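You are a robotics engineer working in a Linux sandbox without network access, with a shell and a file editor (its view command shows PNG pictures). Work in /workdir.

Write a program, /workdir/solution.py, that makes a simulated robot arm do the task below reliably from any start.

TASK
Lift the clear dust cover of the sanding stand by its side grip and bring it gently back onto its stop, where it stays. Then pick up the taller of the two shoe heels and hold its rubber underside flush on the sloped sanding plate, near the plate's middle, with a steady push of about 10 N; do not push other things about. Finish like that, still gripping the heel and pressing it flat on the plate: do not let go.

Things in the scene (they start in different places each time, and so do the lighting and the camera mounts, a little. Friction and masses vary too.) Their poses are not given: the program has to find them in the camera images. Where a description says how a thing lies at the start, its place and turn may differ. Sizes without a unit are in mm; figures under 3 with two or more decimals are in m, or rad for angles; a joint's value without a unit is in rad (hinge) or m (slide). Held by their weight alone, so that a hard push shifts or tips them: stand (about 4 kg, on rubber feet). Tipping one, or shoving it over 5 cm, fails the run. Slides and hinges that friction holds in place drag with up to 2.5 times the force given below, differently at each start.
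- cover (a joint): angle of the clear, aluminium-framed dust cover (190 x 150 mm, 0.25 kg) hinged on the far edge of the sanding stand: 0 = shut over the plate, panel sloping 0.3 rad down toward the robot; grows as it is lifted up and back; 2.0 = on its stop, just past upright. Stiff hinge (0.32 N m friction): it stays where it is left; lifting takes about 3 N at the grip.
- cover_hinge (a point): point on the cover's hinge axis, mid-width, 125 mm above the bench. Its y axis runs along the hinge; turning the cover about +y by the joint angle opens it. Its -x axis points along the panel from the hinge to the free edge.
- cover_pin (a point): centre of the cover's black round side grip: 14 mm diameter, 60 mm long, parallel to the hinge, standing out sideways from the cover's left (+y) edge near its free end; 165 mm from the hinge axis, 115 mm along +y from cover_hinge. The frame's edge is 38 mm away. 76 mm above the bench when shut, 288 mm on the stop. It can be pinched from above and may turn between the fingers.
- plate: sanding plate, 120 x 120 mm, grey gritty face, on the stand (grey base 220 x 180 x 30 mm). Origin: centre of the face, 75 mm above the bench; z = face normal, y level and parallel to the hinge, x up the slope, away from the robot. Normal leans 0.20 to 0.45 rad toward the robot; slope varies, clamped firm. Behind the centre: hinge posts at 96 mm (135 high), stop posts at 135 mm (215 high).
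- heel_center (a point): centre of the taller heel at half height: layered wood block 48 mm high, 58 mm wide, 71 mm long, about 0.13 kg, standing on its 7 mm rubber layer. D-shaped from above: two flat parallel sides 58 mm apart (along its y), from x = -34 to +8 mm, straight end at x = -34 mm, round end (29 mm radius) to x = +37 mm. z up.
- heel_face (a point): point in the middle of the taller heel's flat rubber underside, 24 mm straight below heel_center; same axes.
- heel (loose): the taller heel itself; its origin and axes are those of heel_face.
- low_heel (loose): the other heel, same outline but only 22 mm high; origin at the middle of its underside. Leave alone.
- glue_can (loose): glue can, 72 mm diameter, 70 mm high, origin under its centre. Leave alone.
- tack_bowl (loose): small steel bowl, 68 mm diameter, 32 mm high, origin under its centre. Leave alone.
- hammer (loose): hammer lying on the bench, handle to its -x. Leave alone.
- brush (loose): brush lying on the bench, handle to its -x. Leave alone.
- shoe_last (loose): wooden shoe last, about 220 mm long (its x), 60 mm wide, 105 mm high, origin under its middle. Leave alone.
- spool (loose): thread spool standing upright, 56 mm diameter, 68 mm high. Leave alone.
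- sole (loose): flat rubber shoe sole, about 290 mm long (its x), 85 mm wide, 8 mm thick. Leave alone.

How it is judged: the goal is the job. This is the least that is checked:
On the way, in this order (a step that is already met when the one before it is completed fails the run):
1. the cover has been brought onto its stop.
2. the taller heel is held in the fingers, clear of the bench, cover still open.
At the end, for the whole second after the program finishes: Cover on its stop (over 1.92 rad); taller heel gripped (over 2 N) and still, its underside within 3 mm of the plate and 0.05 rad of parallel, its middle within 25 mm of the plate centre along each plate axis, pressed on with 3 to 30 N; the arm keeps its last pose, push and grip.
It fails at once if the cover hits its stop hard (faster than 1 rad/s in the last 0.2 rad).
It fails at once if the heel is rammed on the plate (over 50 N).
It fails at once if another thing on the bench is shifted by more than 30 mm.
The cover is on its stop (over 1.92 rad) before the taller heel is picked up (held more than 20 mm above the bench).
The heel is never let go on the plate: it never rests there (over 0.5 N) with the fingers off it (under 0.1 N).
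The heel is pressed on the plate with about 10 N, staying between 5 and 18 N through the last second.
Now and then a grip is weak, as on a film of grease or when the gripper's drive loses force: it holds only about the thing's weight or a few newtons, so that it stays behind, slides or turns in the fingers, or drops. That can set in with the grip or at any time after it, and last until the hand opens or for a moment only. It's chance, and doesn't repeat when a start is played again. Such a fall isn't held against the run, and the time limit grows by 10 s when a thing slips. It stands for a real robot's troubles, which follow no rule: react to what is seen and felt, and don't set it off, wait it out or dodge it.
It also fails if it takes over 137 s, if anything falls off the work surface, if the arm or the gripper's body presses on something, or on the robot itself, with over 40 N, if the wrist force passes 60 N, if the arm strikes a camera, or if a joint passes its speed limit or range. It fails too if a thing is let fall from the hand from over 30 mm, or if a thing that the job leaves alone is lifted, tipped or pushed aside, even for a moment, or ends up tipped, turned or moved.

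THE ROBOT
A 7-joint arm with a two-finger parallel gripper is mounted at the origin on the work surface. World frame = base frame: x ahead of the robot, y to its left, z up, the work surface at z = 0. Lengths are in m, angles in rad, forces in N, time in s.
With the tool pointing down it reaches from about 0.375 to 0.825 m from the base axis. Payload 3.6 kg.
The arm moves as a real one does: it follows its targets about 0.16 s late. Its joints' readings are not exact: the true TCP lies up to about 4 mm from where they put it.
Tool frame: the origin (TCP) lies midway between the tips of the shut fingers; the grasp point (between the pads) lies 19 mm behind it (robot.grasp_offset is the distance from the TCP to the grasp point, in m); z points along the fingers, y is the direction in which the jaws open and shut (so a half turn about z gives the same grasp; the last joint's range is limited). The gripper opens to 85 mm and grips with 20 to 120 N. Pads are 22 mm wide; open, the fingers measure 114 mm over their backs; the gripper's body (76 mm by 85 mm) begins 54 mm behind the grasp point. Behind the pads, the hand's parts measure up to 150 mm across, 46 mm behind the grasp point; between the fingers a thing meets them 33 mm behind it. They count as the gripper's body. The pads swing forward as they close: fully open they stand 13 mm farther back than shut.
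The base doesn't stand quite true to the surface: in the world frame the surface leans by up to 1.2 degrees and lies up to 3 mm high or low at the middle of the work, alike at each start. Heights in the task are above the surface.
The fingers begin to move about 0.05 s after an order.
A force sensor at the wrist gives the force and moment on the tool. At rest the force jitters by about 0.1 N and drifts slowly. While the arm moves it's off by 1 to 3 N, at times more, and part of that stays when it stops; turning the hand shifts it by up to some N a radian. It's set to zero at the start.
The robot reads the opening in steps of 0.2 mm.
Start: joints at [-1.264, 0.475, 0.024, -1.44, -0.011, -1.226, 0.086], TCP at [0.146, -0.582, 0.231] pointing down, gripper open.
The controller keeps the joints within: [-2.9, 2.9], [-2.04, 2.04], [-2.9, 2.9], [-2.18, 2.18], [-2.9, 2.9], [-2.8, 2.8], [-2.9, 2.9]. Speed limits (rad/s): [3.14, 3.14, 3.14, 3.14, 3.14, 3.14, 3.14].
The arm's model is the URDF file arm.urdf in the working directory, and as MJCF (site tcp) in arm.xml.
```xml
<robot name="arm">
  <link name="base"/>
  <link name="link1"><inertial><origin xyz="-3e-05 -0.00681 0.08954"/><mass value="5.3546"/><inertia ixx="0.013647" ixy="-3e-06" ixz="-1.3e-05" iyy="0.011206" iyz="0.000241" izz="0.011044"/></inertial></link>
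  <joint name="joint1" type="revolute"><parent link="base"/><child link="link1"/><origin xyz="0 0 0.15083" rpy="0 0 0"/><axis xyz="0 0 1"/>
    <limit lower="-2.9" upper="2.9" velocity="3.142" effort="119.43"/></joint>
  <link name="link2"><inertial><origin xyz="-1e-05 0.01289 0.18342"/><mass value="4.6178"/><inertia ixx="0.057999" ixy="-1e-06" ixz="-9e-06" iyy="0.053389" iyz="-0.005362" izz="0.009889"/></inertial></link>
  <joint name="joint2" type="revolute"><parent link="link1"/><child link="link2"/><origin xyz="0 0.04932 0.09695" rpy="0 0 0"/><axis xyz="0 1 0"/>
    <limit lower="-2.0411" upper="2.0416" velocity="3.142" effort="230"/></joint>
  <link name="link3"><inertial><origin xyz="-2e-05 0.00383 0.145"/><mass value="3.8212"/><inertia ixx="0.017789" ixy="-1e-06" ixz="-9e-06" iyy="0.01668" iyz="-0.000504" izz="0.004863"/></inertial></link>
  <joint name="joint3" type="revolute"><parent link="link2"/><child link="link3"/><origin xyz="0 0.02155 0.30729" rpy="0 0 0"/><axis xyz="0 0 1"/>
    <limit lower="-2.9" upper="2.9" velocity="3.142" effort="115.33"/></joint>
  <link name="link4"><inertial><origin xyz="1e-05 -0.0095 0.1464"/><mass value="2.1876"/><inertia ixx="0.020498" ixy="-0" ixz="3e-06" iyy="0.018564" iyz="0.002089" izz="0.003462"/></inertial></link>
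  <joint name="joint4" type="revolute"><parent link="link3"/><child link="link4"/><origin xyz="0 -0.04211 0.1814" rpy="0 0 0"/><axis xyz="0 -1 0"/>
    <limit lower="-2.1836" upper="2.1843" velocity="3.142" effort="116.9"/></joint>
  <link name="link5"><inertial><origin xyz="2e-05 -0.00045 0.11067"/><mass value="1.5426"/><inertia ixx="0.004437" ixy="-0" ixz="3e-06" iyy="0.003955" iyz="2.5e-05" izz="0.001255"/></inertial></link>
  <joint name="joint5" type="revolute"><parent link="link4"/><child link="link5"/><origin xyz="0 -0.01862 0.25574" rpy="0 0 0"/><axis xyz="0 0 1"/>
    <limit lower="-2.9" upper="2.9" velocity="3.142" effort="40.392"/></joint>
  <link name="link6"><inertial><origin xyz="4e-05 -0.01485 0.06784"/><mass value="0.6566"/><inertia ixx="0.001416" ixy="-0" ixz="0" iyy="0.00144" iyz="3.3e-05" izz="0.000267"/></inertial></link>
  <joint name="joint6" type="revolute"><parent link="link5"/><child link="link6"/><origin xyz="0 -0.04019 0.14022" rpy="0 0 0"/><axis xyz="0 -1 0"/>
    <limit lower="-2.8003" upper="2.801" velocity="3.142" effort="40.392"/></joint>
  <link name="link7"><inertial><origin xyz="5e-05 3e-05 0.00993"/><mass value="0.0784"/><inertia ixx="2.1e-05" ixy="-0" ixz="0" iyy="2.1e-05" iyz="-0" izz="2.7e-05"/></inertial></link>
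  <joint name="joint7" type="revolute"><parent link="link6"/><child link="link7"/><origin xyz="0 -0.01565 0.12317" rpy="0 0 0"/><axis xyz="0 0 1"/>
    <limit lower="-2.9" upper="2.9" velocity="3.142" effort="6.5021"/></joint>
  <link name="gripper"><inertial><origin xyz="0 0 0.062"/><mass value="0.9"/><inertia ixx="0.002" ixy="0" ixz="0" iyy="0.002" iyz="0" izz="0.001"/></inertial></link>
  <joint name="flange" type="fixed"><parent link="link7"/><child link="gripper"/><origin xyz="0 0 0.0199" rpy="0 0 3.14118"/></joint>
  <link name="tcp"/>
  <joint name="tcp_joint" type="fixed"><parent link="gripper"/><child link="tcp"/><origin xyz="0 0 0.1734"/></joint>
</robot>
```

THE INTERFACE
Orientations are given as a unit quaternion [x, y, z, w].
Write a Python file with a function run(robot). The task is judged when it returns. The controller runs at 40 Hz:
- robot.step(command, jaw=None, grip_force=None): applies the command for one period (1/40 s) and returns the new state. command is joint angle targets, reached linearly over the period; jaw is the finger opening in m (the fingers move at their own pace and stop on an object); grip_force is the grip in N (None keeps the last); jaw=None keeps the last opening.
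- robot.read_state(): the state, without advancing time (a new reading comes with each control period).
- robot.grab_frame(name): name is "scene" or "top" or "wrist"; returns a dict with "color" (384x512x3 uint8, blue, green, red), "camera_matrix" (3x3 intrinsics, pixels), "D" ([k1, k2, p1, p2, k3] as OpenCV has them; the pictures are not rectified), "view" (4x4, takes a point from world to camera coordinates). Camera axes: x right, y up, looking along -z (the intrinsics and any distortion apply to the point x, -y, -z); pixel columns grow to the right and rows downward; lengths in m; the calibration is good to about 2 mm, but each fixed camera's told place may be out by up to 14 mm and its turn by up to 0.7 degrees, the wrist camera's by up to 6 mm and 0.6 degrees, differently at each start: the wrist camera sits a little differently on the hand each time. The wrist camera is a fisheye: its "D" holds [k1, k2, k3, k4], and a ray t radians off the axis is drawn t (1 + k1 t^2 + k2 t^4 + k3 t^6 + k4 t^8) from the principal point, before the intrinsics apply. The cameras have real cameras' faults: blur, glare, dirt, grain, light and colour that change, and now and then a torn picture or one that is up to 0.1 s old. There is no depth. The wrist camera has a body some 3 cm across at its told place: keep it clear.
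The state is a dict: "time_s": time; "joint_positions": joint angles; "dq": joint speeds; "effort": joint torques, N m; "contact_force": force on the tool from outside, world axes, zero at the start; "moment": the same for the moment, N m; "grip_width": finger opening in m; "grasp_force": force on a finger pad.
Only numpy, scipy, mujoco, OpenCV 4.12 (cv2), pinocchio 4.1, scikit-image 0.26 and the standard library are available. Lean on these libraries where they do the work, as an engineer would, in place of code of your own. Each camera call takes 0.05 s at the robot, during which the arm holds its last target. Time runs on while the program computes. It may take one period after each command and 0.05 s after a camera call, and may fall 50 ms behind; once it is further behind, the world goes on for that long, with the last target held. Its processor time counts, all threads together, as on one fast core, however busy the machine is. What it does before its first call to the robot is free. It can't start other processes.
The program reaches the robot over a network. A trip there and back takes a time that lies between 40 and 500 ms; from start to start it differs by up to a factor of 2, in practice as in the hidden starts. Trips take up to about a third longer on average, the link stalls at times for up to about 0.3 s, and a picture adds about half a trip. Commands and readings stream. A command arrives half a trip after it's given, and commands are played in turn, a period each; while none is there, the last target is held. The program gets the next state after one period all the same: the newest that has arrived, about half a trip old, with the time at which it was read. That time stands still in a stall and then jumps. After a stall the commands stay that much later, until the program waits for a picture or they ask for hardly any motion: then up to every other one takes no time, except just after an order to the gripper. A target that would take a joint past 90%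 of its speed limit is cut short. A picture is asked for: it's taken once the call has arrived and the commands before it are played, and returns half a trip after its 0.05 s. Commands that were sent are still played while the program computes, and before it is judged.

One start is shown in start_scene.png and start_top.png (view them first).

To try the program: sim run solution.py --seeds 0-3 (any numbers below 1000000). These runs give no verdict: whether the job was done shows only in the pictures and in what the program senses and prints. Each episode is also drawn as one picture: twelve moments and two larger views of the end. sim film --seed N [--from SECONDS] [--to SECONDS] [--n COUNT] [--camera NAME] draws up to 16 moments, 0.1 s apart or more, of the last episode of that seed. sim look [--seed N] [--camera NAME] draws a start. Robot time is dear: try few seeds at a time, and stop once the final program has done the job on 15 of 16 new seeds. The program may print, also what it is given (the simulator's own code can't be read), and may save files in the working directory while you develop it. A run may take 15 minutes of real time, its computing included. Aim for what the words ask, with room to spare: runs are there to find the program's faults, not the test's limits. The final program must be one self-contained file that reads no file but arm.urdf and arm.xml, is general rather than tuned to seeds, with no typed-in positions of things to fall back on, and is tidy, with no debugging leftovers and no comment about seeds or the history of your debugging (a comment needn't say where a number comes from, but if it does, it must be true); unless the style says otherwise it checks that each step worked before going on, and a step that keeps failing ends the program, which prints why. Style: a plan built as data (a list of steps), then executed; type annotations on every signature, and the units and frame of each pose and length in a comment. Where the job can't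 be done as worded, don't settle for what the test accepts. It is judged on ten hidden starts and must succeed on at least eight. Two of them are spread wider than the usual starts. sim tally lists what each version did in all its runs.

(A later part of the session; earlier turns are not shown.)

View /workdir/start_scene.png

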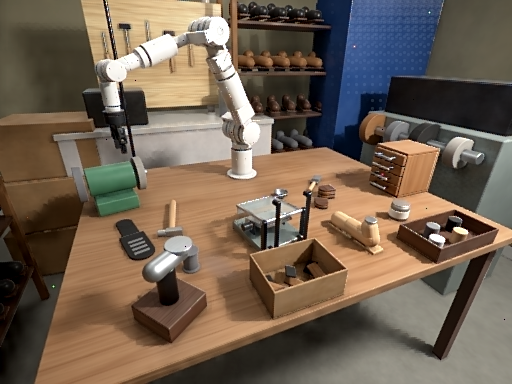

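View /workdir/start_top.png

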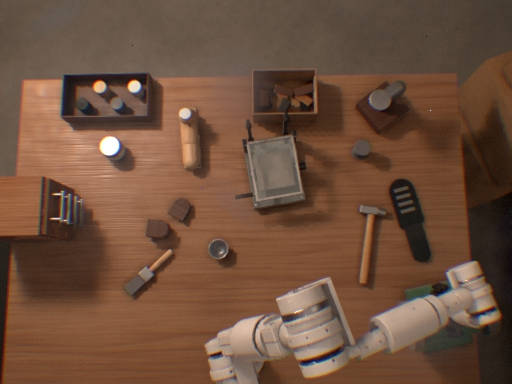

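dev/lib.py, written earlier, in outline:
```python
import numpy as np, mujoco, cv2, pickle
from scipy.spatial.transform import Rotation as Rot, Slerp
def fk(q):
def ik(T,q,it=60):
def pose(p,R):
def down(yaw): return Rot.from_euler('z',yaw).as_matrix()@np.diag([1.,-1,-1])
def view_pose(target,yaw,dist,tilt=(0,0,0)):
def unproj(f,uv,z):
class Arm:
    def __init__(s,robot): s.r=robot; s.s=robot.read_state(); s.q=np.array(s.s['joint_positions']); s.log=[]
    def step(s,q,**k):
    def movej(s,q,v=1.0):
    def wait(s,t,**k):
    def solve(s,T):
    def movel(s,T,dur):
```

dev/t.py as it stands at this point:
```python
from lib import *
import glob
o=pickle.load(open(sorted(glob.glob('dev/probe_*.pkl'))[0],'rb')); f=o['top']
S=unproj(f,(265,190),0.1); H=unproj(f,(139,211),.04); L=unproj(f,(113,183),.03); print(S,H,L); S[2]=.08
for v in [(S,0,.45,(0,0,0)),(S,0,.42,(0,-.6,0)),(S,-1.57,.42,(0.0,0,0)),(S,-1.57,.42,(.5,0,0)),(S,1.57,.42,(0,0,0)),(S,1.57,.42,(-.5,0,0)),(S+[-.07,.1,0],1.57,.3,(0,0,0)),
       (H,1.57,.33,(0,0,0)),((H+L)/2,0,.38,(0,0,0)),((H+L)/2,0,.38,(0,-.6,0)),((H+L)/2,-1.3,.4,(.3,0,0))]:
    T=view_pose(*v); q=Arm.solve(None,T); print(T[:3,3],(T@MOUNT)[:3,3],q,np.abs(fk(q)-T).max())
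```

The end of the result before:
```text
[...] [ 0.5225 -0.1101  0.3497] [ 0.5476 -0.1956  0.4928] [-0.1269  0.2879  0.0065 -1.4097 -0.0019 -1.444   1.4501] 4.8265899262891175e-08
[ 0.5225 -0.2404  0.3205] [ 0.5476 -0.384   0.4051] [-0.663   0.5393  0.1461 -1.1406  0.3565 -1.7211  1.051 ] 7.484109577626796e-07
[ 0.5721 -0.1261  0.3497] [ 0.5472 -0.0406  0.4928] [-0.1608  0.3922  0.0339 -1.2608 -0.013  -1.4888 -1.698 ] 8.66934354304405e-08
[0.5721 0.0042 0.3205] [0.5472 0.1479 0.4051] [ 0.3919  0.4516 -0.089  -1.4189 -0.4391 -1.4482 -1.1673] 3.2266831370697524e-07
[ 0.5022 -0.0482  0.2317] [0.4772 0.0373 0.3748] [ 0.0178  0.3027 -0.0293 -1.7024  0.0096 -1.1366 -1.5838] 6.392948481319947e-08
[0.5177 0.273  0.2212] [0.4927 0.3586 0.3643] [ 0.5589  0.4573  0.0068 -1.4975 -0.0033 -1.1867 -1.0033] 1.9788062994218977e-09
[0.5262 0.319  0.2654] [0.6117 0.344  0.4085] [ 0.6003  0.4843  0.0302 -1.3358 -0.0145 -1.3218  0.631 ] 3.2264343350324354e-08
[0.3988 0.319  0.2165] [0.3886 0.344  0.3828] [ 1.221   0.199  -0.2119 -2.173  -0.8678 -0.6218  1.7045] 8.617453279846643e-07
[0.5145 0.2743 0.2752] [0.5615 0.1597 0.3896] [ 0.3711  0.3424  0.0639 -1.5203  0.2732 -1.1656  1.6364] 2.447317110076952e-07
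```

```bash
cd /workdir && sed -i 's/(0,-.6,0)/(0,-.5,0)/g' dev/c1.py && sim run dev/c1.py --seeds 0 | tail -22; cat > dev/show.py <<'E'
import pickle,sys,cv2,numpy as np
def sheet(ims,cols,scale,out):
    ims=[cv2.resize(i,None,fx=scale,fy=scale,interpolation=cv2.INTER_CUBIC) if scale!=1 else i for i in ims]
    while len(ims)%cols: ims.append(ims[0]*0)
    cv2.imwrite(out,np.vstack([np.hstack(ims[i:i+cols]) for i in range(0,len(ims),cols)]))
if __name__=='__main__':
    fr=pickle.load(open(sys.argv[1],'rb'))[0]
    sheet([fr[int(i)]['color'] for i in sys.argv[4].split(',')],int(sys.argv[2]),float(sys.argv[3]),'dev/m.png')
E
python3 dev/show.py dev/c1.pkl 4 1 2,3,4,5,6,7,8,9,10,11,12,13
```

View /workdir/dev/m.png

```text
seed 0: ran (31.43 s)
  peaks (forces smoothed over 0.04 s; joint_speed as a share of its limit): {'wrist_N': 3.54, 'joint_speed': 0.64}
  printed:
    [ 0.5473 -0.1181  0.1   ] [0.4928 0.2976 0.04  ] [0.5903 0.3899 0.03  ]
    [ 0.5449 -0.1429  0.3792] [-0.1957  0.3408  0.0304 -1.2608 -0.0102 -1.5402 -0.1663]
    [ 0.4111 -0.1429  0.3129] [-0.269  -0.152  -0.0715 -2.0509  0.2155 -0.7792 -0.4598]
    [ 0.5225 -0.1101  0.3497] [-0.1269  0.2879  0.0065 -1.4097 -0.0019 -1.444   1.4501]
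    [ 0.5225 -0.2404  0.3205] [-0.663   0.5393  0.1461 -1.1406  0.3565 -1.7211  1.051 ]
    [ 0.5721 -0.1261  0.3497] [-0.1608  0.3922  0.0339 -1.2608 -0.013  -1.4888 -1.698 ]
    [0.5721 0.0042 0.3205] [ 0.3919  0.4516 -0.089  -1.4189 -0.4391 -1.4482 -1.1673]
    [ 0.5022 -0.0482  0.2317] [ 0.0178  0.3027 -0.0293 -1.7024  0.0096 -1.1366 -1.5838]
    [0.5177 0.273  0.2212] [ 0.5589  0.4573  0.0068 -1.4975 -0.0033 -1.1867 -1.0033]
    [0.5262 0.319  0.2654] [ 0.6003  0.4843  0.0302 -1.3358 -0.0145 -1.3218  0.631 ]
    [0.4176 0.319  0.2298] [ 1.1804  0.2196 -0.25   -2.0314 -0.5733 -0.6733  1.3582]
    [0.5145 0.2743 0.2752] [ 0.3711  0.3424  0.0639 -1.5203  0.2732 -1.1656  1.6364]
seed 0 drawn, picture: /workdir/pics/film_3_0.png
1 run
```

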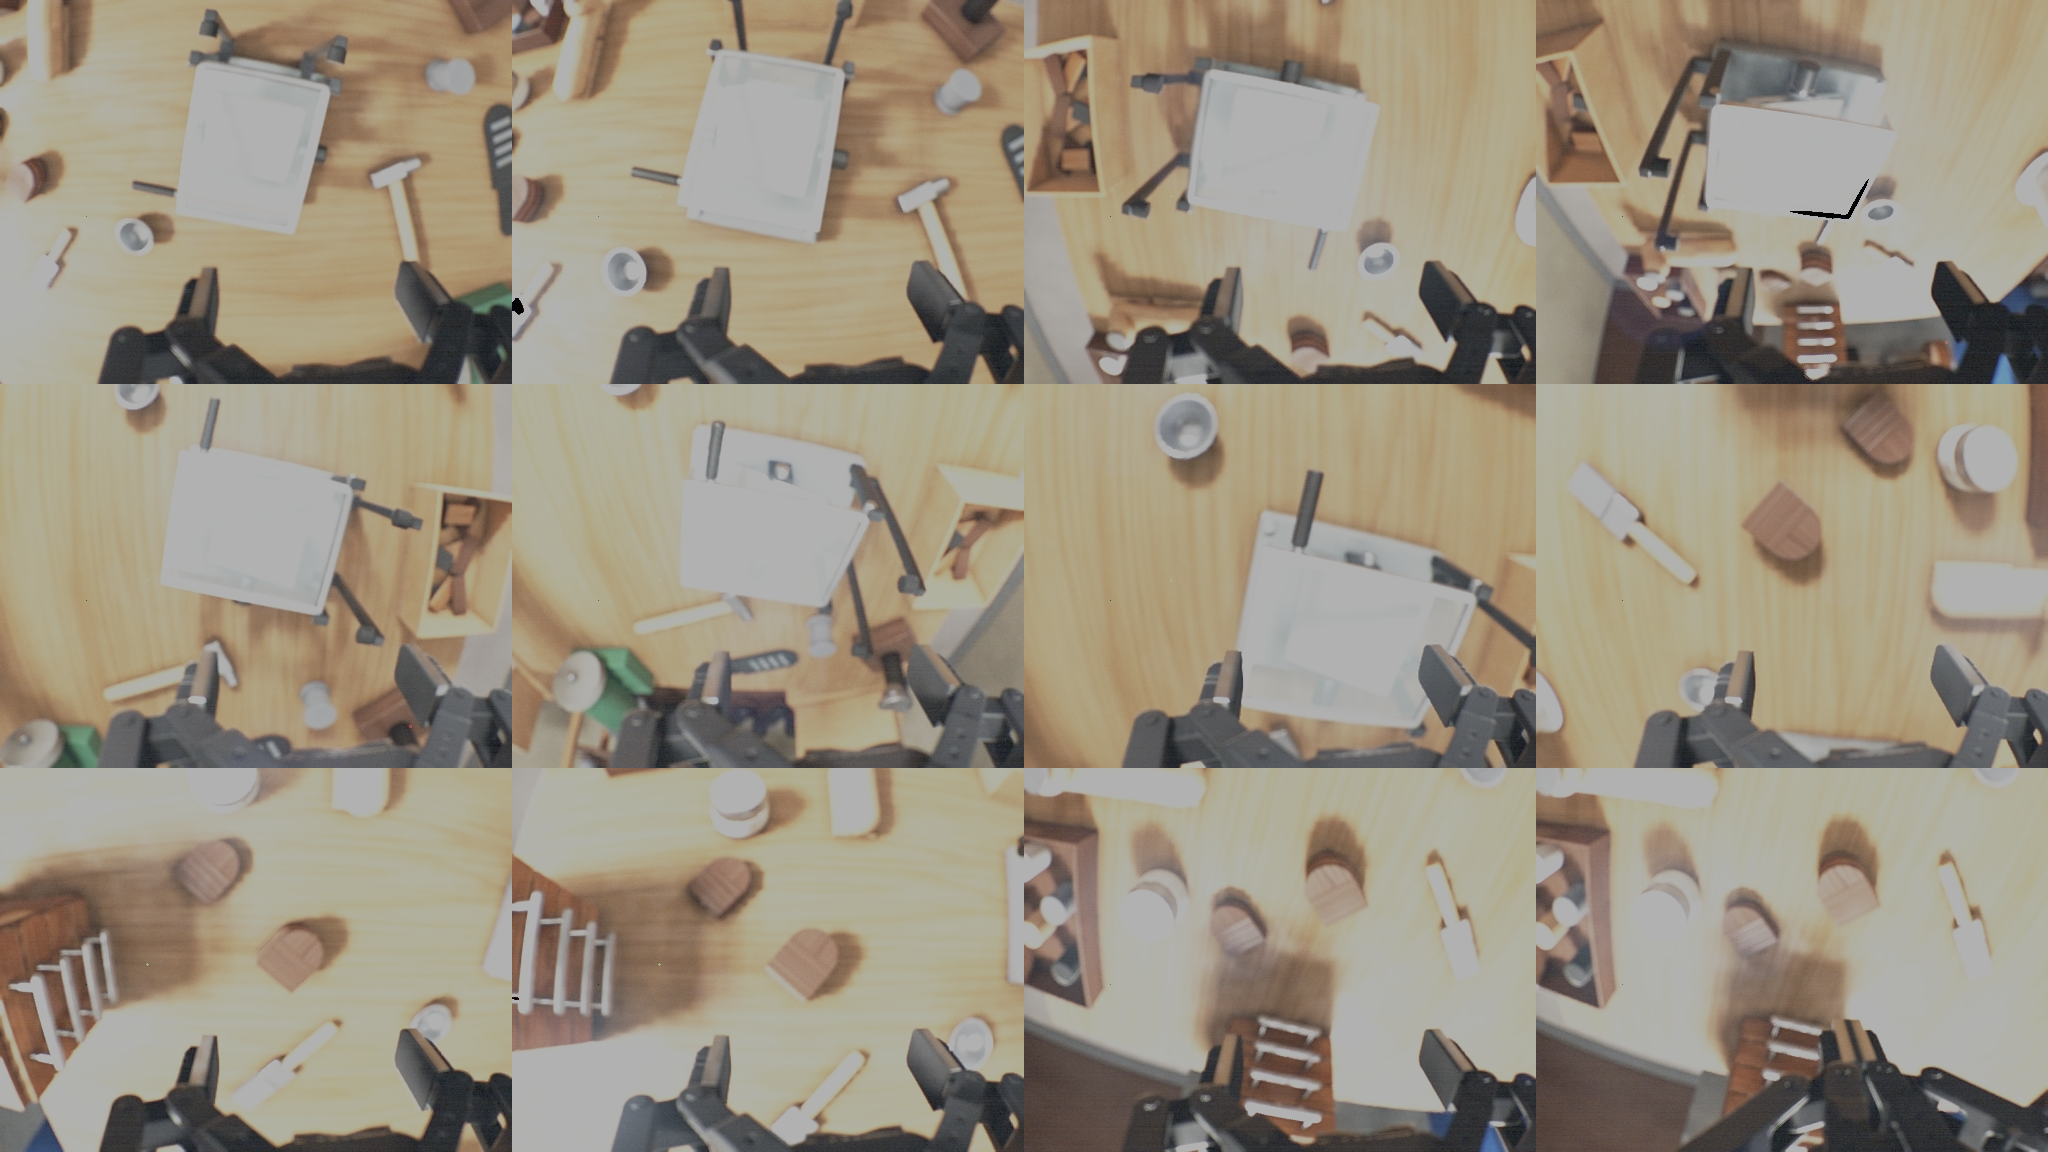

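```bash
cd /workdir && python3 dev/show.py dev/c1.pkl 2 2 3,5,7,6; cat > dev/t.py <<'E'
from lib import *
fr,log=pickle.load(open('dev/c1.pkl','rb'))
for f in fr:
    s=f['state']; T=fk(s['joint_positions']); Tc=fk(f['qc'])
    print(s['time_s'],s['contact_force'],s['moment'],(T[:3,3]-Tc[:3,3])*1000, (np.linalg.inv(T)@np.linalg.inv(f['view']))[:3,3])
print(fr[-1]['state'])
for q,s in log[100:220:4]: print(s['time_s'],s['contact_force'],s['moment'])
E
python3 dev/t.py
```

View /workdir/dev/m.png

```text
0.375 [-0.0137 -0.0589  0.1189] [-0.0014 -0.0076  0.0025] [ 0.0021 -0.016   0.032 ] [-0.4435 -0.2151 -1.3929]
0.925 [ 0.0152  0.0074 -0.0574] [-0.0016  0.0024 -0.0061] [ 0.0197 -0.0259  0.0499] [ 0.2319 -1.2153 -0.4023]
4.8833 [-3.566  -1.5589 -0.1433] [-0.0449  0.1174  0.0279] [-0.3898 -1.7817  0.1867] [ 0.0847 -0.0216 -0.1431]
7.325 [-2.8174 -1.4385 -1.3826] [-0.0564  0.4157 -0.0089] [-0.2084 -0.3075 -0.0607] [ 0.0853 -0.0246 -0.1432]
10.0583 [ 0.7615 -0.1892  0.0729] [-0.0127 -0.0244 -0.0018] [ 0.1302  0.2789 -0.0354] [ 0.0852 -0.0251 -0.1431]
12.0333 [ 0.6339 -0.6938  1.006 ] [-0.3215 -0.0331 -0.0088] [0.3335 0.6935 0.0821] [ 0.0842 -0.026  -0.1426]
15.5667 [-1.9896 -5.8266 -0.0918] [-0.1925  0.0659  0.0614] [0.0452 0.0794 0.0112] [ 0.0854 -0.0249 -0.1431]
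17.575 [-2.1574 -6.3343  1.0218] [0.0664 0.0658 0.0337] [-0.003  -3.1796  0.3282] [ 0.0863 -0.0254 -0.144 ]
19.225 [-1.7611 -5.2396  0.1893] [-0.165   0.0454  0.0565] [ 0.7864  0.5869 -0.222 ] [ 0.087  -0.0249 -0.1427]
21.175 [-2.0957 -5.5393  0.125 ] [-0.1839  0.0601  0.0582] [ 0.2059 -1.9245  0.0439] [ 0.0844 -0.0242 -0.1434]
23.6667 [-3.6007 -1.564  -0.2955] [-0.0523  0.1192  0.0282] [-0.0664 -0.0082 -0.0082] [ 0.0855 -0.025  -0.1431]
25.95 [-2.9309 -1.3863 -0.9398] [-0.0383  0.4155 -0.0087] [ 1.4736 -1.7708  0.094 ] [ 0.0852 -0.0255 -0.1431]
28.3917 [ 0.0363 -0.0691  0.8376] [-0.1853 -0.0147  0.0001] [-0.6138  1.2054  0.0193] [ 0.0857 -0.0247 -0.1435]
29.975 [-0.0604  0.3475  0.8216] [-0.1797 -0.0088  0.0067] [ 0.0488 -0.024   0.0718] [ 0.0855 -0.025  -0.1431]
{'time_s': 29.975, 'joint_positions': array([ 0.371 ,  0.3424,  0.0639, -1.5201,  0.2731, -1.1657,  1.6364]), 'dq': array([ 0.0007, -0.0015,  0.0005, -0.0015, -0.0007,  0.0003, -0.001 ]), 'effort': array([ -2.2018, -21.5454,  -2.569 ,  19.4902,   0.637 ,  -0.4942,   0.141 ]), 'contact_force': array([-0.0604,  0.3475,  0.8216]), 'moment': array([-0.1797, -0.0088,  0.0067]), 'grasp_force': 0.0, 'grip_width': 0.0}
3.425 [-2.4634 -0.7154  0.7763] [-0.0331  0.0416  0.0044]
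3.5417 [-1.1873 -1.1629 -2.0024] [-0.0296  0.0499  0.0136]
3.65 [-3.12   -0.9611 -0.8249] [-0.0235  0.062   0.022 ]
3.7417 [-2.6859 -1.148  -0.2073] [0.003  0.0696 0.019 ]
3.8417 [-1.782   0.012   0.3153] [0.0263 0.0678 0.0232]
3.9333 [-3.5262 -0.0175 -0.9803] [0.0154 0.0914 0.0238]
4.0333 [-3.6698 -0.4689  0.4776] [0.0014 0.095  0.0289]
4.15 [-3.0687 -1.0318 -0.159 ] [0.0158 0.0965 0.0356]
4.25 [-3.0442 -1.5165  0.2079] [-0.0162  0.0986  0.0279]
4.9083 [-3.296  -2.3191 -0.1509] [-0.0981  0.1208  0.0283]
5.0083 [-3.4664 -1.7984 -0.3543] [-0.056   0.1225  0.0272]
5.1083 [-3.6984 -1.819  -0.1451] [-0.0568  0.1156  0.0266]
5.2083 [-3.5783 -1.8685 -0.225 ] [-0.0555  0.1196  0.0291]
5.3 [-3.4677 -1.7142 -0.2394] [-0.0578  0.1203  0.0249]
5.4167 [-3.5563 -1.6377 -0.3173] [-0.0656  0.1148  0.0305]
5.5083 [-3.2551 -2.1317  0.0895] [-0.0646  0.0976  0.0294]
5.6167 [-3.3237 -1.2579 -0.0096] [-0.0507  0.0994  0.0259]
5.7 [-2.9421 -1.9183  0.1637] [-0.0634  0.1036  0.0266]
5.8167 [-2.7167 -2.068   0.1337] [-0.0649  0.1262  0.0247]
5.9167 [-2.7806 -2.1254  0.0814] [-0.076   0.1853  0.0231]
6.0167 [-3.1837 -1.4533  0.021 ] [-0.0752  0.2175  0.024 ]
6.1167 [-3.4165 -1.5255 -0.532 ] [-0.0891  0.2515  0.0098]
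6.2167 [-3.4805 -3.0664 -0.3728] [-0.0836  0.3014  0.0038]
6.3167 [-4.0641 -2.0925 -0.3256] [-0.0481  0.3368  0.0212]
6.4083 [-3.6368 -1.6287 -1.4112] [-0.069   0.392   0.0043]
6.5083 [-4.7506 -2.0586 -1.7481] [-0.0668  0.4254  0.0009]
6.6 [-3.6859 -2.0336 -1.6285] [-0.0636  0.4305 -0.0075]
6.7083 [-2.9069 -1.4052 -1.3754] [-0.054   0.4361 -0.0051]
7.375 [-2.6582 -1.5249 -1.4756] [-0.0544  0.4214 -0.0074]
7.475 [-2.8594 -1.5533 -1.5955] [-0.0539  0.417  -0.0014]
```

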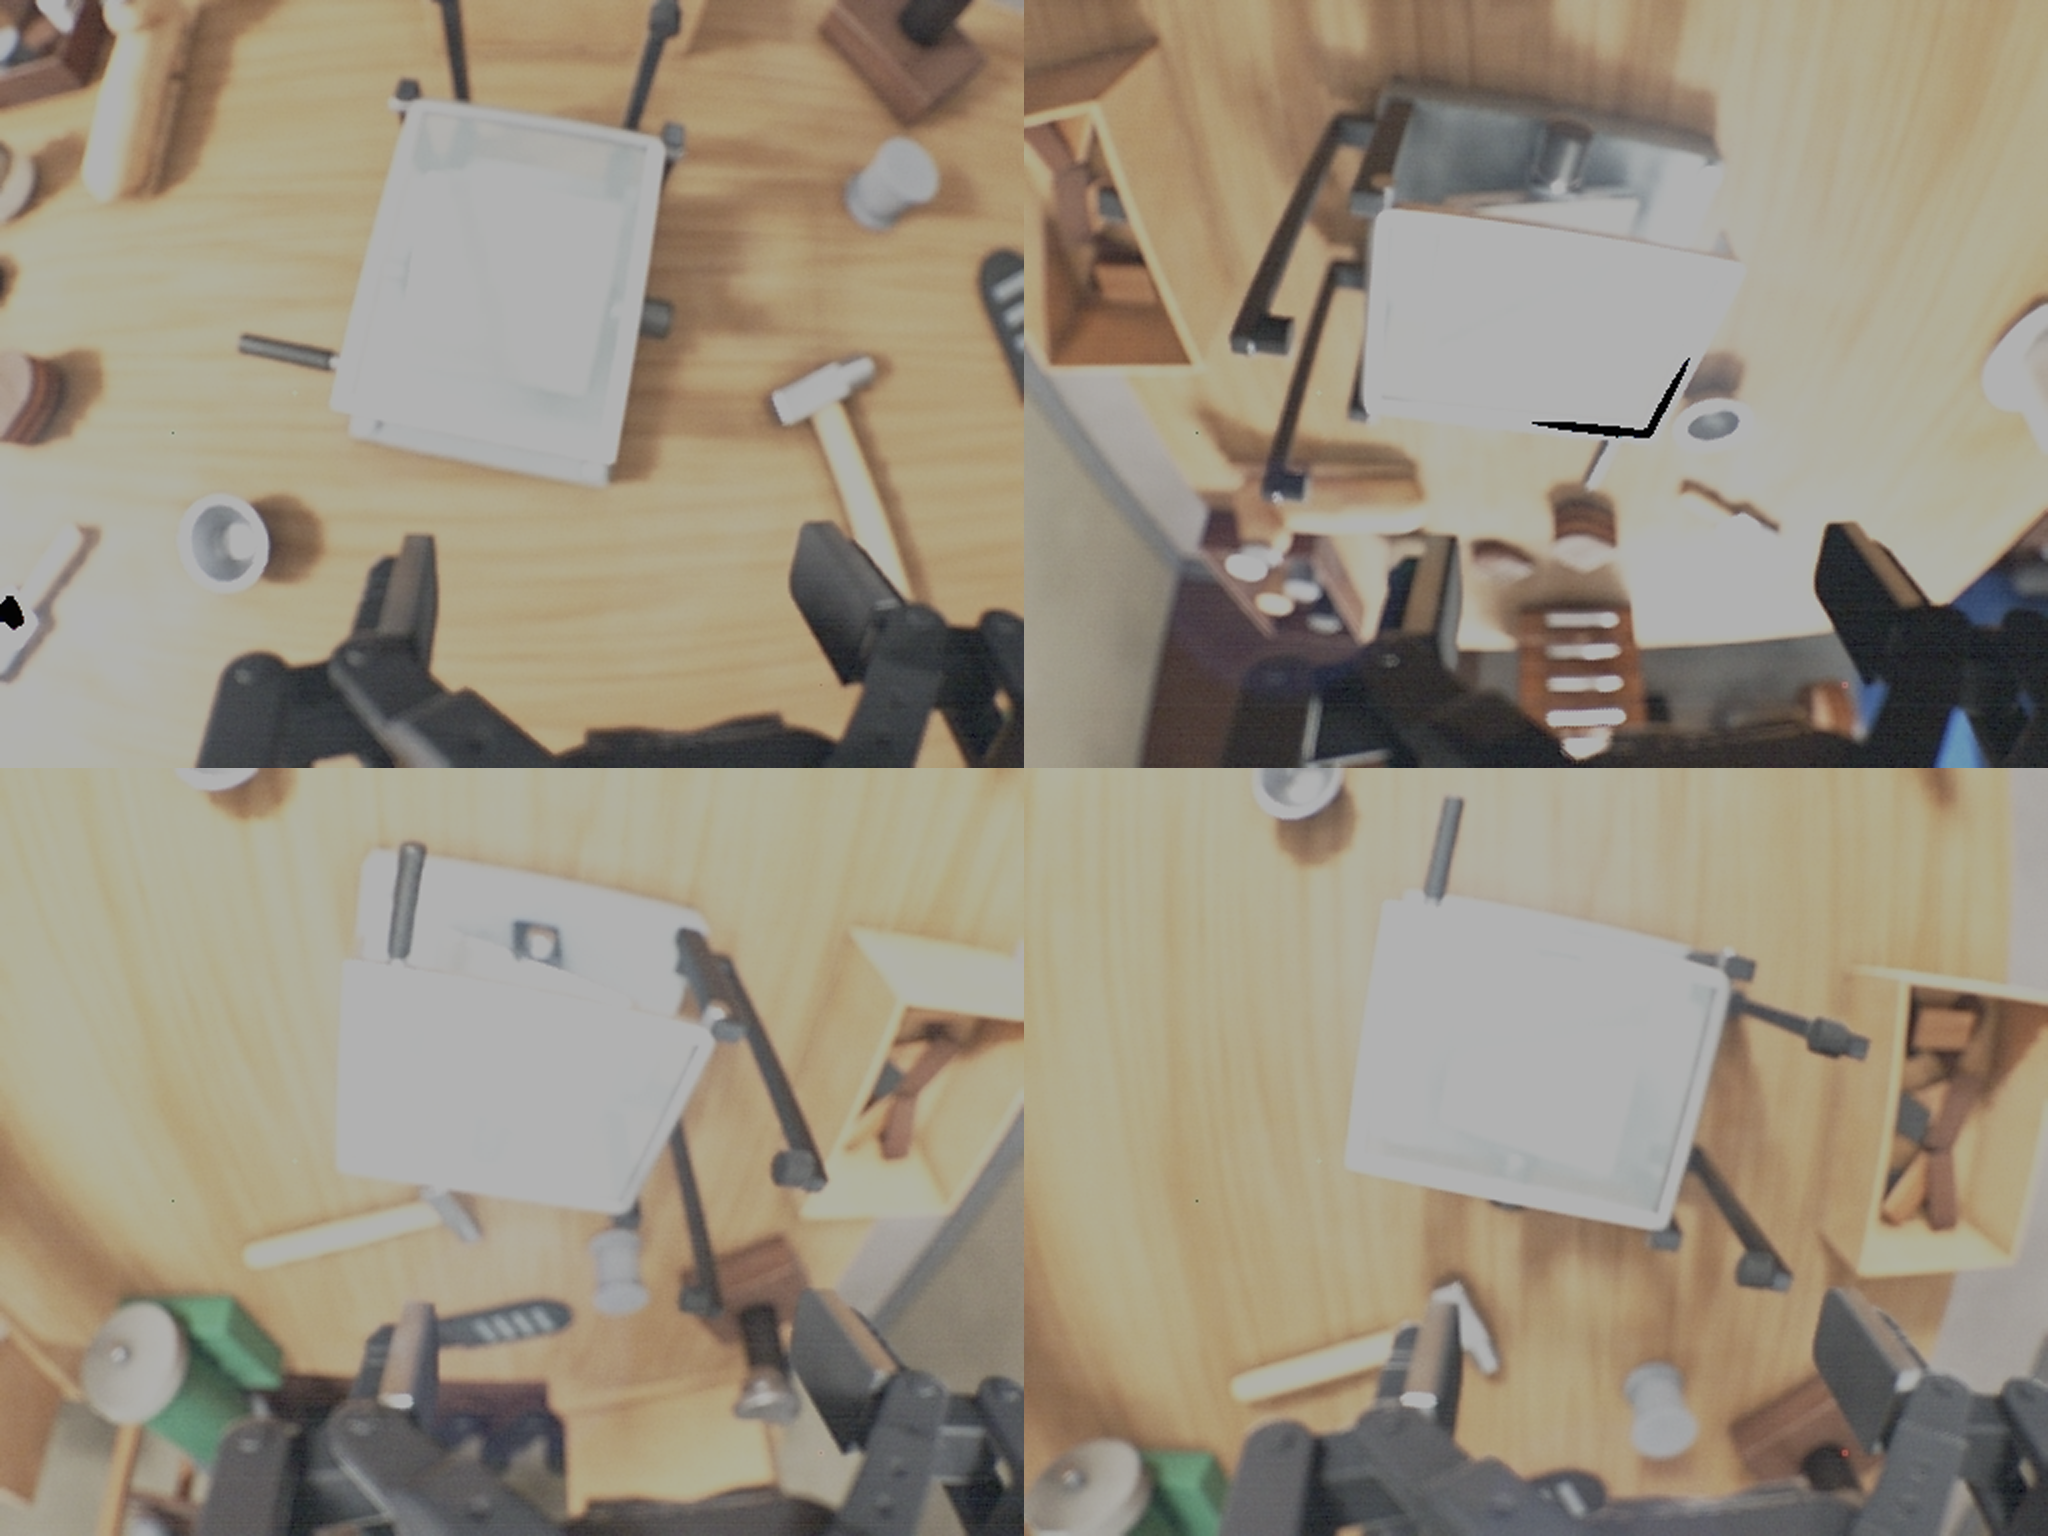

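```bash
cd /workdir && python3 -c "import matplotlib; print(matplotlib.__version__)"; cat > dev/t.py <<'E'
from lib import *
fr,log=pickle.load(open('dev/c1.pkl','rb'))
for k in (2,7):
  t0=fr[k]['state']['time_s']
  for q,s in log:
    if t0-1.0<s['time_s']<t0+.35: print(s['time_s'],(s['joint_positions']-fr[k]['qc'])*1000,(q-fr[k]['qc'])[0]*1000, s['dq'][0])
  print('shot',t0,(fr[k]['state']['joint_positions']-fr[k]['qc'])*1000)
E
python3 dev/t.py
```

```text
3.9 [-115.1492    9.2827    1.0279   10.9035    1.1744    4.1132   29.3569] -0.020566109995456827 0.5842985853382863
3.925 [-101.0168    8.1593    1.0278   10.3297    1.1689    3.6785   26.0762] 0.0 0.5466149192623807
3.9333 [-96.4994   7.8328   1.0294  10.1272   1.1863   3.5166  25.014 ] 0.0 0.5339212929561497
3.9583 [-83.6609   6.807    1.0076   9.5627   1.1815   3.09    22.0021] 0.0 0.4914197550103563
4.0 [-64.3597   5.2994   1.015    8.7196   1.1758   2.4465  17.4925] 0.0 0.4323628673807877
4.025 [-53.9874   4.4771   1.0394   8.2507   1.1688   2.0993  15.0897] 0.0 0.3961875208009077
4.0333 [-50.7528   4.2292   1.0271   8.1318   1.1722   2.0229  14.3196] 0.0 0.3817212311765295
4.0667 [-38.834    3.2766   0.995    7.6162   1.1836   1.5912  11.5301] 0.0 0.3314535765395199
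4.0917 [-31.0032   2.6658   0.9891   7.2956   1.1454   1.3387   9.6639] 0.0 0.29643714936426324
4.1167 [-24.0256   2.0813   1.0225   6.905    1.1823   1.1533   8.0221] 0.0 0.25765032886122546
4.15 [-16.3712   1.4654   1.0546   6.1683   0.9378   0.8642   6.1305] 0.0 0.20224246619254463
4.175 [-11.7805   1.0618   1.0151   5.4925   0.7365   0.6701   4.9172] 0.0 0.16403293896077792
4.1833 [-10.4794   0.967    1.0119   5.266    0.6794   0.617    4.5653] 0.0 0.15223424343226555
4.2083 [-7.0734  0.721   0.9744  4.6163  0.5155  0.4869  3.6113] 0.0 0.12387145304035042
4.25 [-2.9431  0.4131  0.969   3.6902  0.4195  0.3086  2.341 ] 0.0 0.07670385902698429
4.275 [-1.296   0.2787  0.9625  3.1759  0.3295  0.2305  1.8031] 0.0 0.055595972757350294
4.3 [-0.2276  0.1989  0.9282  2.7671  0.2159  0.1585  1.3675] 0.0 0.03471069401047575
4.3083 [0.0388 0.1794 0.9454 2.6538 0.2154 0.1381 1.2314] 0.0 0.0294872531602023
4.9083 [-2.6728 -0.023  -0.5461  0.3255 -0.4215  0.0562  0.0293] -0.003480589708310111 0.001808194672054795
4.9417 [-2.372  -0.0232 -0.5464  0.191  -0.3844  0.0516  0.0295] -0.027133233471643425 0.01586900118115384
4.9667 [-1.9478 -0.0214 -0.4698  0.0533 -0.383   0.0407  0.0061] -0.08920663922987182 0.014161791038533498
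4.9833 [-1.7299 -0.0043 -0.464   0.0249 -0.3639  0.039   0.0195] -0.20591846142545278 0.010651087214878712
5.0083 [-1.4972 -0.0146 -0.487  -0.0143 -0.3668  0.0407  0.0516] -0.39152915749399164 0.007761649774580542
5.025 [-1.3369 -0.0155 -0.5077 -0.0453 -0.3875  0.0362  0.0267] -0.6584158443553312 0.008076451334775551
5.0417 [-1.1792 -0.0043 -0.4756 -0.0441 -0.3878  0.0532  0.0308] -1.0171461549041971 0.009893203412308597
5.0917 [-0.7741 -0.0133 -0.4954 -0.0731 -0.3929  0.0463 -0.0041] -1.4765520945010102 0.005447887156651518
5.1083 [-0.6559 -0.0199 -0.4946 -0.064  -0.3847  0.0506  0.0257] -2.043803897462837 0.006913937850328548
5.125 [-0.5674 -0.0004 -0.4774 -0.0629 -0.3676  0.0438  0.0101] -2.7244838835540905 0.00812817751757167
5.15 [-0.4108  0.0015 -0.4992 -0.0562 -0.4019  0.0358  0.0084] -3.5226603144773994 0.005416382204621159
5.1833 [-0.283   0.0065 -0.4899 -0.0568 -0.3849  0.0327  0.0329] -4.4409612503644444 0.005133840597307789
5.2083 [-0.1772  0.0141 -0.4963 -0.0619 -0.3939  0.038   0.0297] -5.480648406266663 0.002448157877503132
shot 4.8833 [-2.6208 -0.0422 -0.4847  0.3168 -0.3668  0.0073  0.0282]
16.5833 [-274.9803  -34.8313   61.7802   78.6905  212.4794  -20.0067 -260.8527] -0.07729340374795779 0.9772875010906464
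16.6 [-258.7509  -33.1173   58.3782   74.1306  200.2525  -18.8851 -245.6613] 0.0 0.9691042720836314
16.625 [-234.6475  -30.5551   53.2254   67.3288  182.0196  -17.1519 -222.9686] 0.0 0.9573408900996982
16.6583 [-203.3087  -27.2508   46.6499   58.6105  159.0016  -14.9958 -194.5548] 0.0 0.9169771557915498
16.675 [-188.2211  -25.742    43.7475   54.7415  149.1074  -14.0823 -182.2773] 0.0 0.8910801485539259
16.7 [-166.6471  -23.8163   40.2973   49.7297  136.1884  -12.8458 -166.0114] 0.0 0.779884352386347
16.725 [-149.117   -22.3305   38.8202   45.5059  125.3769  -11.4089 -151.6931] 0.0 0.6355973428750298
16.75 [-133.9617  -20.7163   35.2157   41.2168  113.0489  -10.2056 -137.8627] 0.0 0.5868817110431851
16.7667 [-124.2786  -19.6192   32.1972   38.2574  104.4144   -9.6103 -127.9871] 0.0 0.5705790401527894
16.7833 [-114.913   -18.5976   29.3756   35.2872   96.1322   -9.0114 -117.8398] 0.0 0.556418159787445
16.825 [-92.425  -16.0041  23.0867  28.1007  76.45    -7.1876 -92.5629] 0.0 0.5282616728319559
16.85 [-79.4508 -14.4203  19.7326  23.9342  65.4249  -6.1337 -78.139 ] 0.0 0.5098219871263484
16.875 [-66.9787 -12.9458  16.6515  20.0323  55.0895  -5.1469 -65.0092] 0.0 0.4904303114712603
16.8917 [-58.8599 -12.0353  14.7959  17.6053  48.6799  -4.5123 -56.853 ] 0.0 0.48054901160872426
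16.9167 [-47.1656 -10.7884  12.2311  14.3023  39.8975  -3.6777 -45.9556] 0.0 0.45764516704879005
16.9583 [-28.8576  -9.013    8.6674   9.6396  27.5886  -2.4995 -30.569 ] 0.0 0.42020933370590763
16.9833 [-18.6396  -8.1644   6.9537   7.4534  21.6289  -1.9411 -23.2271] 0.0 0.398822200710093
17.0 [-12.6592  -7.7164   6.4755   6.1767  18.3519  -1.6664 -19.2147] 0.0 0.3056862029891713
17.6083 [-4.3549 -0.1688 -1.0064  0.0812 -0.3176 -0.0136  0.4575] -0.161448688892174 0.015241420704601253
17.6333 [-3.9046 -0.1395 -0.9454  0.0645 -0.2816  0.0352  0.4411] -1.2216704452233107 0.016653341083839673
17.6583 [-3.5206 -0.0872 -0.9746  0.1004 -0.2877  0.0188  0.4386] -3.894204990167849 0.012696973638319065
17.675 [-3.3226 -0.1033 -1.0036  0.0873 -0.275   0.0282  0.4396] -8.704749778265574 0.011873373814203206
17.6833 [-3.21   -0.0915 -0.9963  0.0649 -0.3266  0.029   0.4618] -16.006813519641227 0.014230726946859413
17.7083 [-2.8916 -0.0428 -0.9951  0.093  -0.2888  0.0297  0.4638] -25.99736970222416 0.013477038401494059
17.75 [-2.3353 -0.039  -0.9937  0.0966 -0.2801  0.0131  0.4519] -38.73251011396766 0.011751951325146675
17.7667 [-2.1187 -0.0229 -0.9797  0.0979 -0.2855  0.0046  0.4617] -54.14309836506881 0.011745594775579772
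17.8083 [-1.6434 -0.043  -0.9727  0.0764 -0.3007  0.0082  0.466 ] -72.05042341018775 0.010552211626163207
17.8167 [-1.5513 -0.0269 -0.9897  0.1024 -0.2987  0.0045  0.465 ] -92.18185307066734 0.011712646643194574
17.8583 [-1.1875 -0.0142 -0.9973  0.0954 -0.2969  0.0194  0.4353] -114.18648755675281 0.008394977067991815
17.8667 [-1.0781  0.0021 -0.978   0.1049 -0.2884  0.0311  0.4346] -137.65081298981107 0.009462253399256902
17.8833 [-0.9504 -0.0245 -0.976   0.0881 -0.2752  0.0107  0.4304] -162.1143549245503 0.006625230916336418
shot 17.575 [-4.4978 -0.2036 -1.0521  0.0807 -0.332  -0.0001  0.4425]
Traceback (most recent call last):
  File "<string>", line 1, in <module>
    import matplotlib; print(matplotlib.__version__)
    ^^^^^^^^^^^^^^^^^
ModuleNotFoundError: No module named 'matplotlib'
```

```bash
cd /workdir && cat > dev/t.py <<'E'
from lib import *
from scipy.optimize import least_squares
fr,log=pickle.load(open('dev/c1.pkl','rb'))
def ray(f,uv):
    n=cv2.fisheye.undistortPoints(np.array([[uv]],float),f['camera_matrix'],np.array(f['D']))[0,0]
    C=np.linalg.inv(f['view']); r=C[:3,:3]@[n[0],-n[1],-1]; return C[:3,3],r/np.linalg.norm(r)
off={3:(0,0),5:(1024,0),7:(0,768),6:(1024,768)}
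def tri(obs):
    A=np.zeros((3,3));b=np.zeros(3);L=[]
    for k,(u,v) in obs.items():
        o,r=ray(fr[k],((u-off[k][0])/2-.25,(v-off[k][1])/2-.25)); P=np.eye(3)-np.outer(r,r); A+=P;b+=P@o;L.append((P,o))
    p=np.linalg.solve(A,b); return p,[round(np.linalg.norm(P@(p-o))*1000,1) for P,o in L]
P={'pin_out':{3:(240,343),5:(1590,488),7:(413,848),6:(1454,798)},
'pin_in':{3:(333,361),7:(399,957),6:(1435,900)},
'bumpL':{5:(1290,485),7:(792,1168),6:(1828,1037)},
'bumpR':{5:(1275,333),7:(697,1296),6:(1756,1270),3:(665,15)},
'topL':{5:(1276,493),7:(815,1185),6:(1857,1048)},
'topR':{5:(1244,345),7:(710,1310),6:(1780,1280)},
'hingeL':{3:(407,88),7:(727,1030),6:(1742,968),5:(1360,412)},
'hingeR':{3:(674,133),7:(627,1220),6:(1665,1240),5:(1364,205)},
'covFR':{3:(612,462),5:(1745,265),7:(337,1172),6:(1347,1167)},
'covFL':{3:(331,410),7:(344,961),6:(1384,902)},
'covBL':{3:(413,100),7:(716,1035),6:(1733,982),5:(1366,417)},
'covBR':{3:(667,140),7:(625,1214),6:(1668,1230),5:(1378,207)},
'baseFL':{3:(350,432),7:(368,850)},'baseFR':{3:(610,478),5:(1720,160)},
'knob':{3:(670,320),5:(1566,135)},'baseBR':{5:(1385,92)},
'footR':{5:(1342,125),3:(634,125)}}
R={k:tri(v) for k,v in P.items() if len(v)>1}
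y=(R['hingeL'][0]+R['bumpL'][0]+R['covBL'][0]-R['hingeR'][0]-R['bumpR'][0]-R['covBR'][0]); yaw=np.arctan2(-y[0],y[1]); print(yaw)
Q=Rot.from_euler('z',yaw).as_matrix(); o=(R['hingeL'][0]+R['hingeR'][0])/2-Q@[.096,0,0]; o[2]=0; print(o)
for k,(p,e) in R.items(): print(k,Q.T@(p-o)*1000,e)
E
python3 dev/t.py; python3 - <<'E'
import pickle,cv2,numpy as np
fr=pickle.load(open('/workdir/dev/c1.pkl','rb'))[0]
a=cv2.resize(fr[5]['color'][20:276,80:380],None,fx=3.4,fy=3.4,interpolation=cv2.INTER_CUBIC)
b=cv2.resize(fr[2]['color'][0:256,100:400],None,fx=3.4,fy=3.4,interpolation=cv2.INTER_CUBIC)
cv2.imwrite('/workdir/dev/m.png',np.hstack([a,b]))
E
```

View /workdir/dev/m.png

View /workdir/pics/film_3_0.png

```text
-0.2033256985501733
[ 0.5479 -0.1175  0.    ]
pin_out [-74.1831 140.6819 129.1646] [np.float64(4.9), np.float64(3.9), np.float64(1.8), np.float64(3.3)]
pin_in [-74.511   81.6412 123.9853] [np.float64(3.8), np.float64(1.3), np.float64(2.5)]
bumpL [124.1319  60.1533 210.607 ] [np.float64(2.2), np.float64(1.0), np.float64(1.5)]
bumpR [123.3104 -58.3    211.4283] [np.float64(0.8), np.float64(1.1), np.float64(1.7), np.float64(2.0)]
topL [133.6418  59.8084 219.0798] [np.float64(1.3), np.float64(1.0), np.float64(1.2)]
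topR [133.4633 -58.6519 221.0535] [np.float64(1.2), np.float64(1.7), np.float64(0.5)]
hingeL [ 96.5798  81.1864 136.7873] [np.float64(3.0), np.float64(0.4), np.float64(1.8), np.float64(1.4)]
hingeR [ 95.4202 -81.1864 141.4864] [np.float64(2.9), np.float64(0.9), np.float64(2.3), np.float64(4.0)]
covFR [-98.9746 -77.499  132.3216] [np.float64(3.5), np.float64(2.3), np.float64(1.2), np.float64(2.2)]
covFL [-101.6912   75.9434  125.2852] [np.float64(3.4), np.float64(1.5), np.float64(2.0)]
covBL [ 90.6667  75.7335 139.9154] [np.float64(6.2), np.float64(2.2), np.float64(5.6), np.float64(4.6)]
covBR [ 92.6478 -77.5185 138.0305] [np.float64(3.7), np.float64(0.6), np.float64(3.3), np.float64(0.8)]
baseFL [-108.9564   91.449    19.9457] [np.float64(1.0), np.float64(1.0)]
baseFR [-103.3427  -88.6081   32.5425] [np.float64(2.5), np.float64(2.5)]
knob [   1.2774 -102.6316   74.4692] [np.float64(4.0), np.float64(4.0)]
footR [138.2096 -67.8021  54.7602] [np.float64(9.3), np.float64(9.3)]
```

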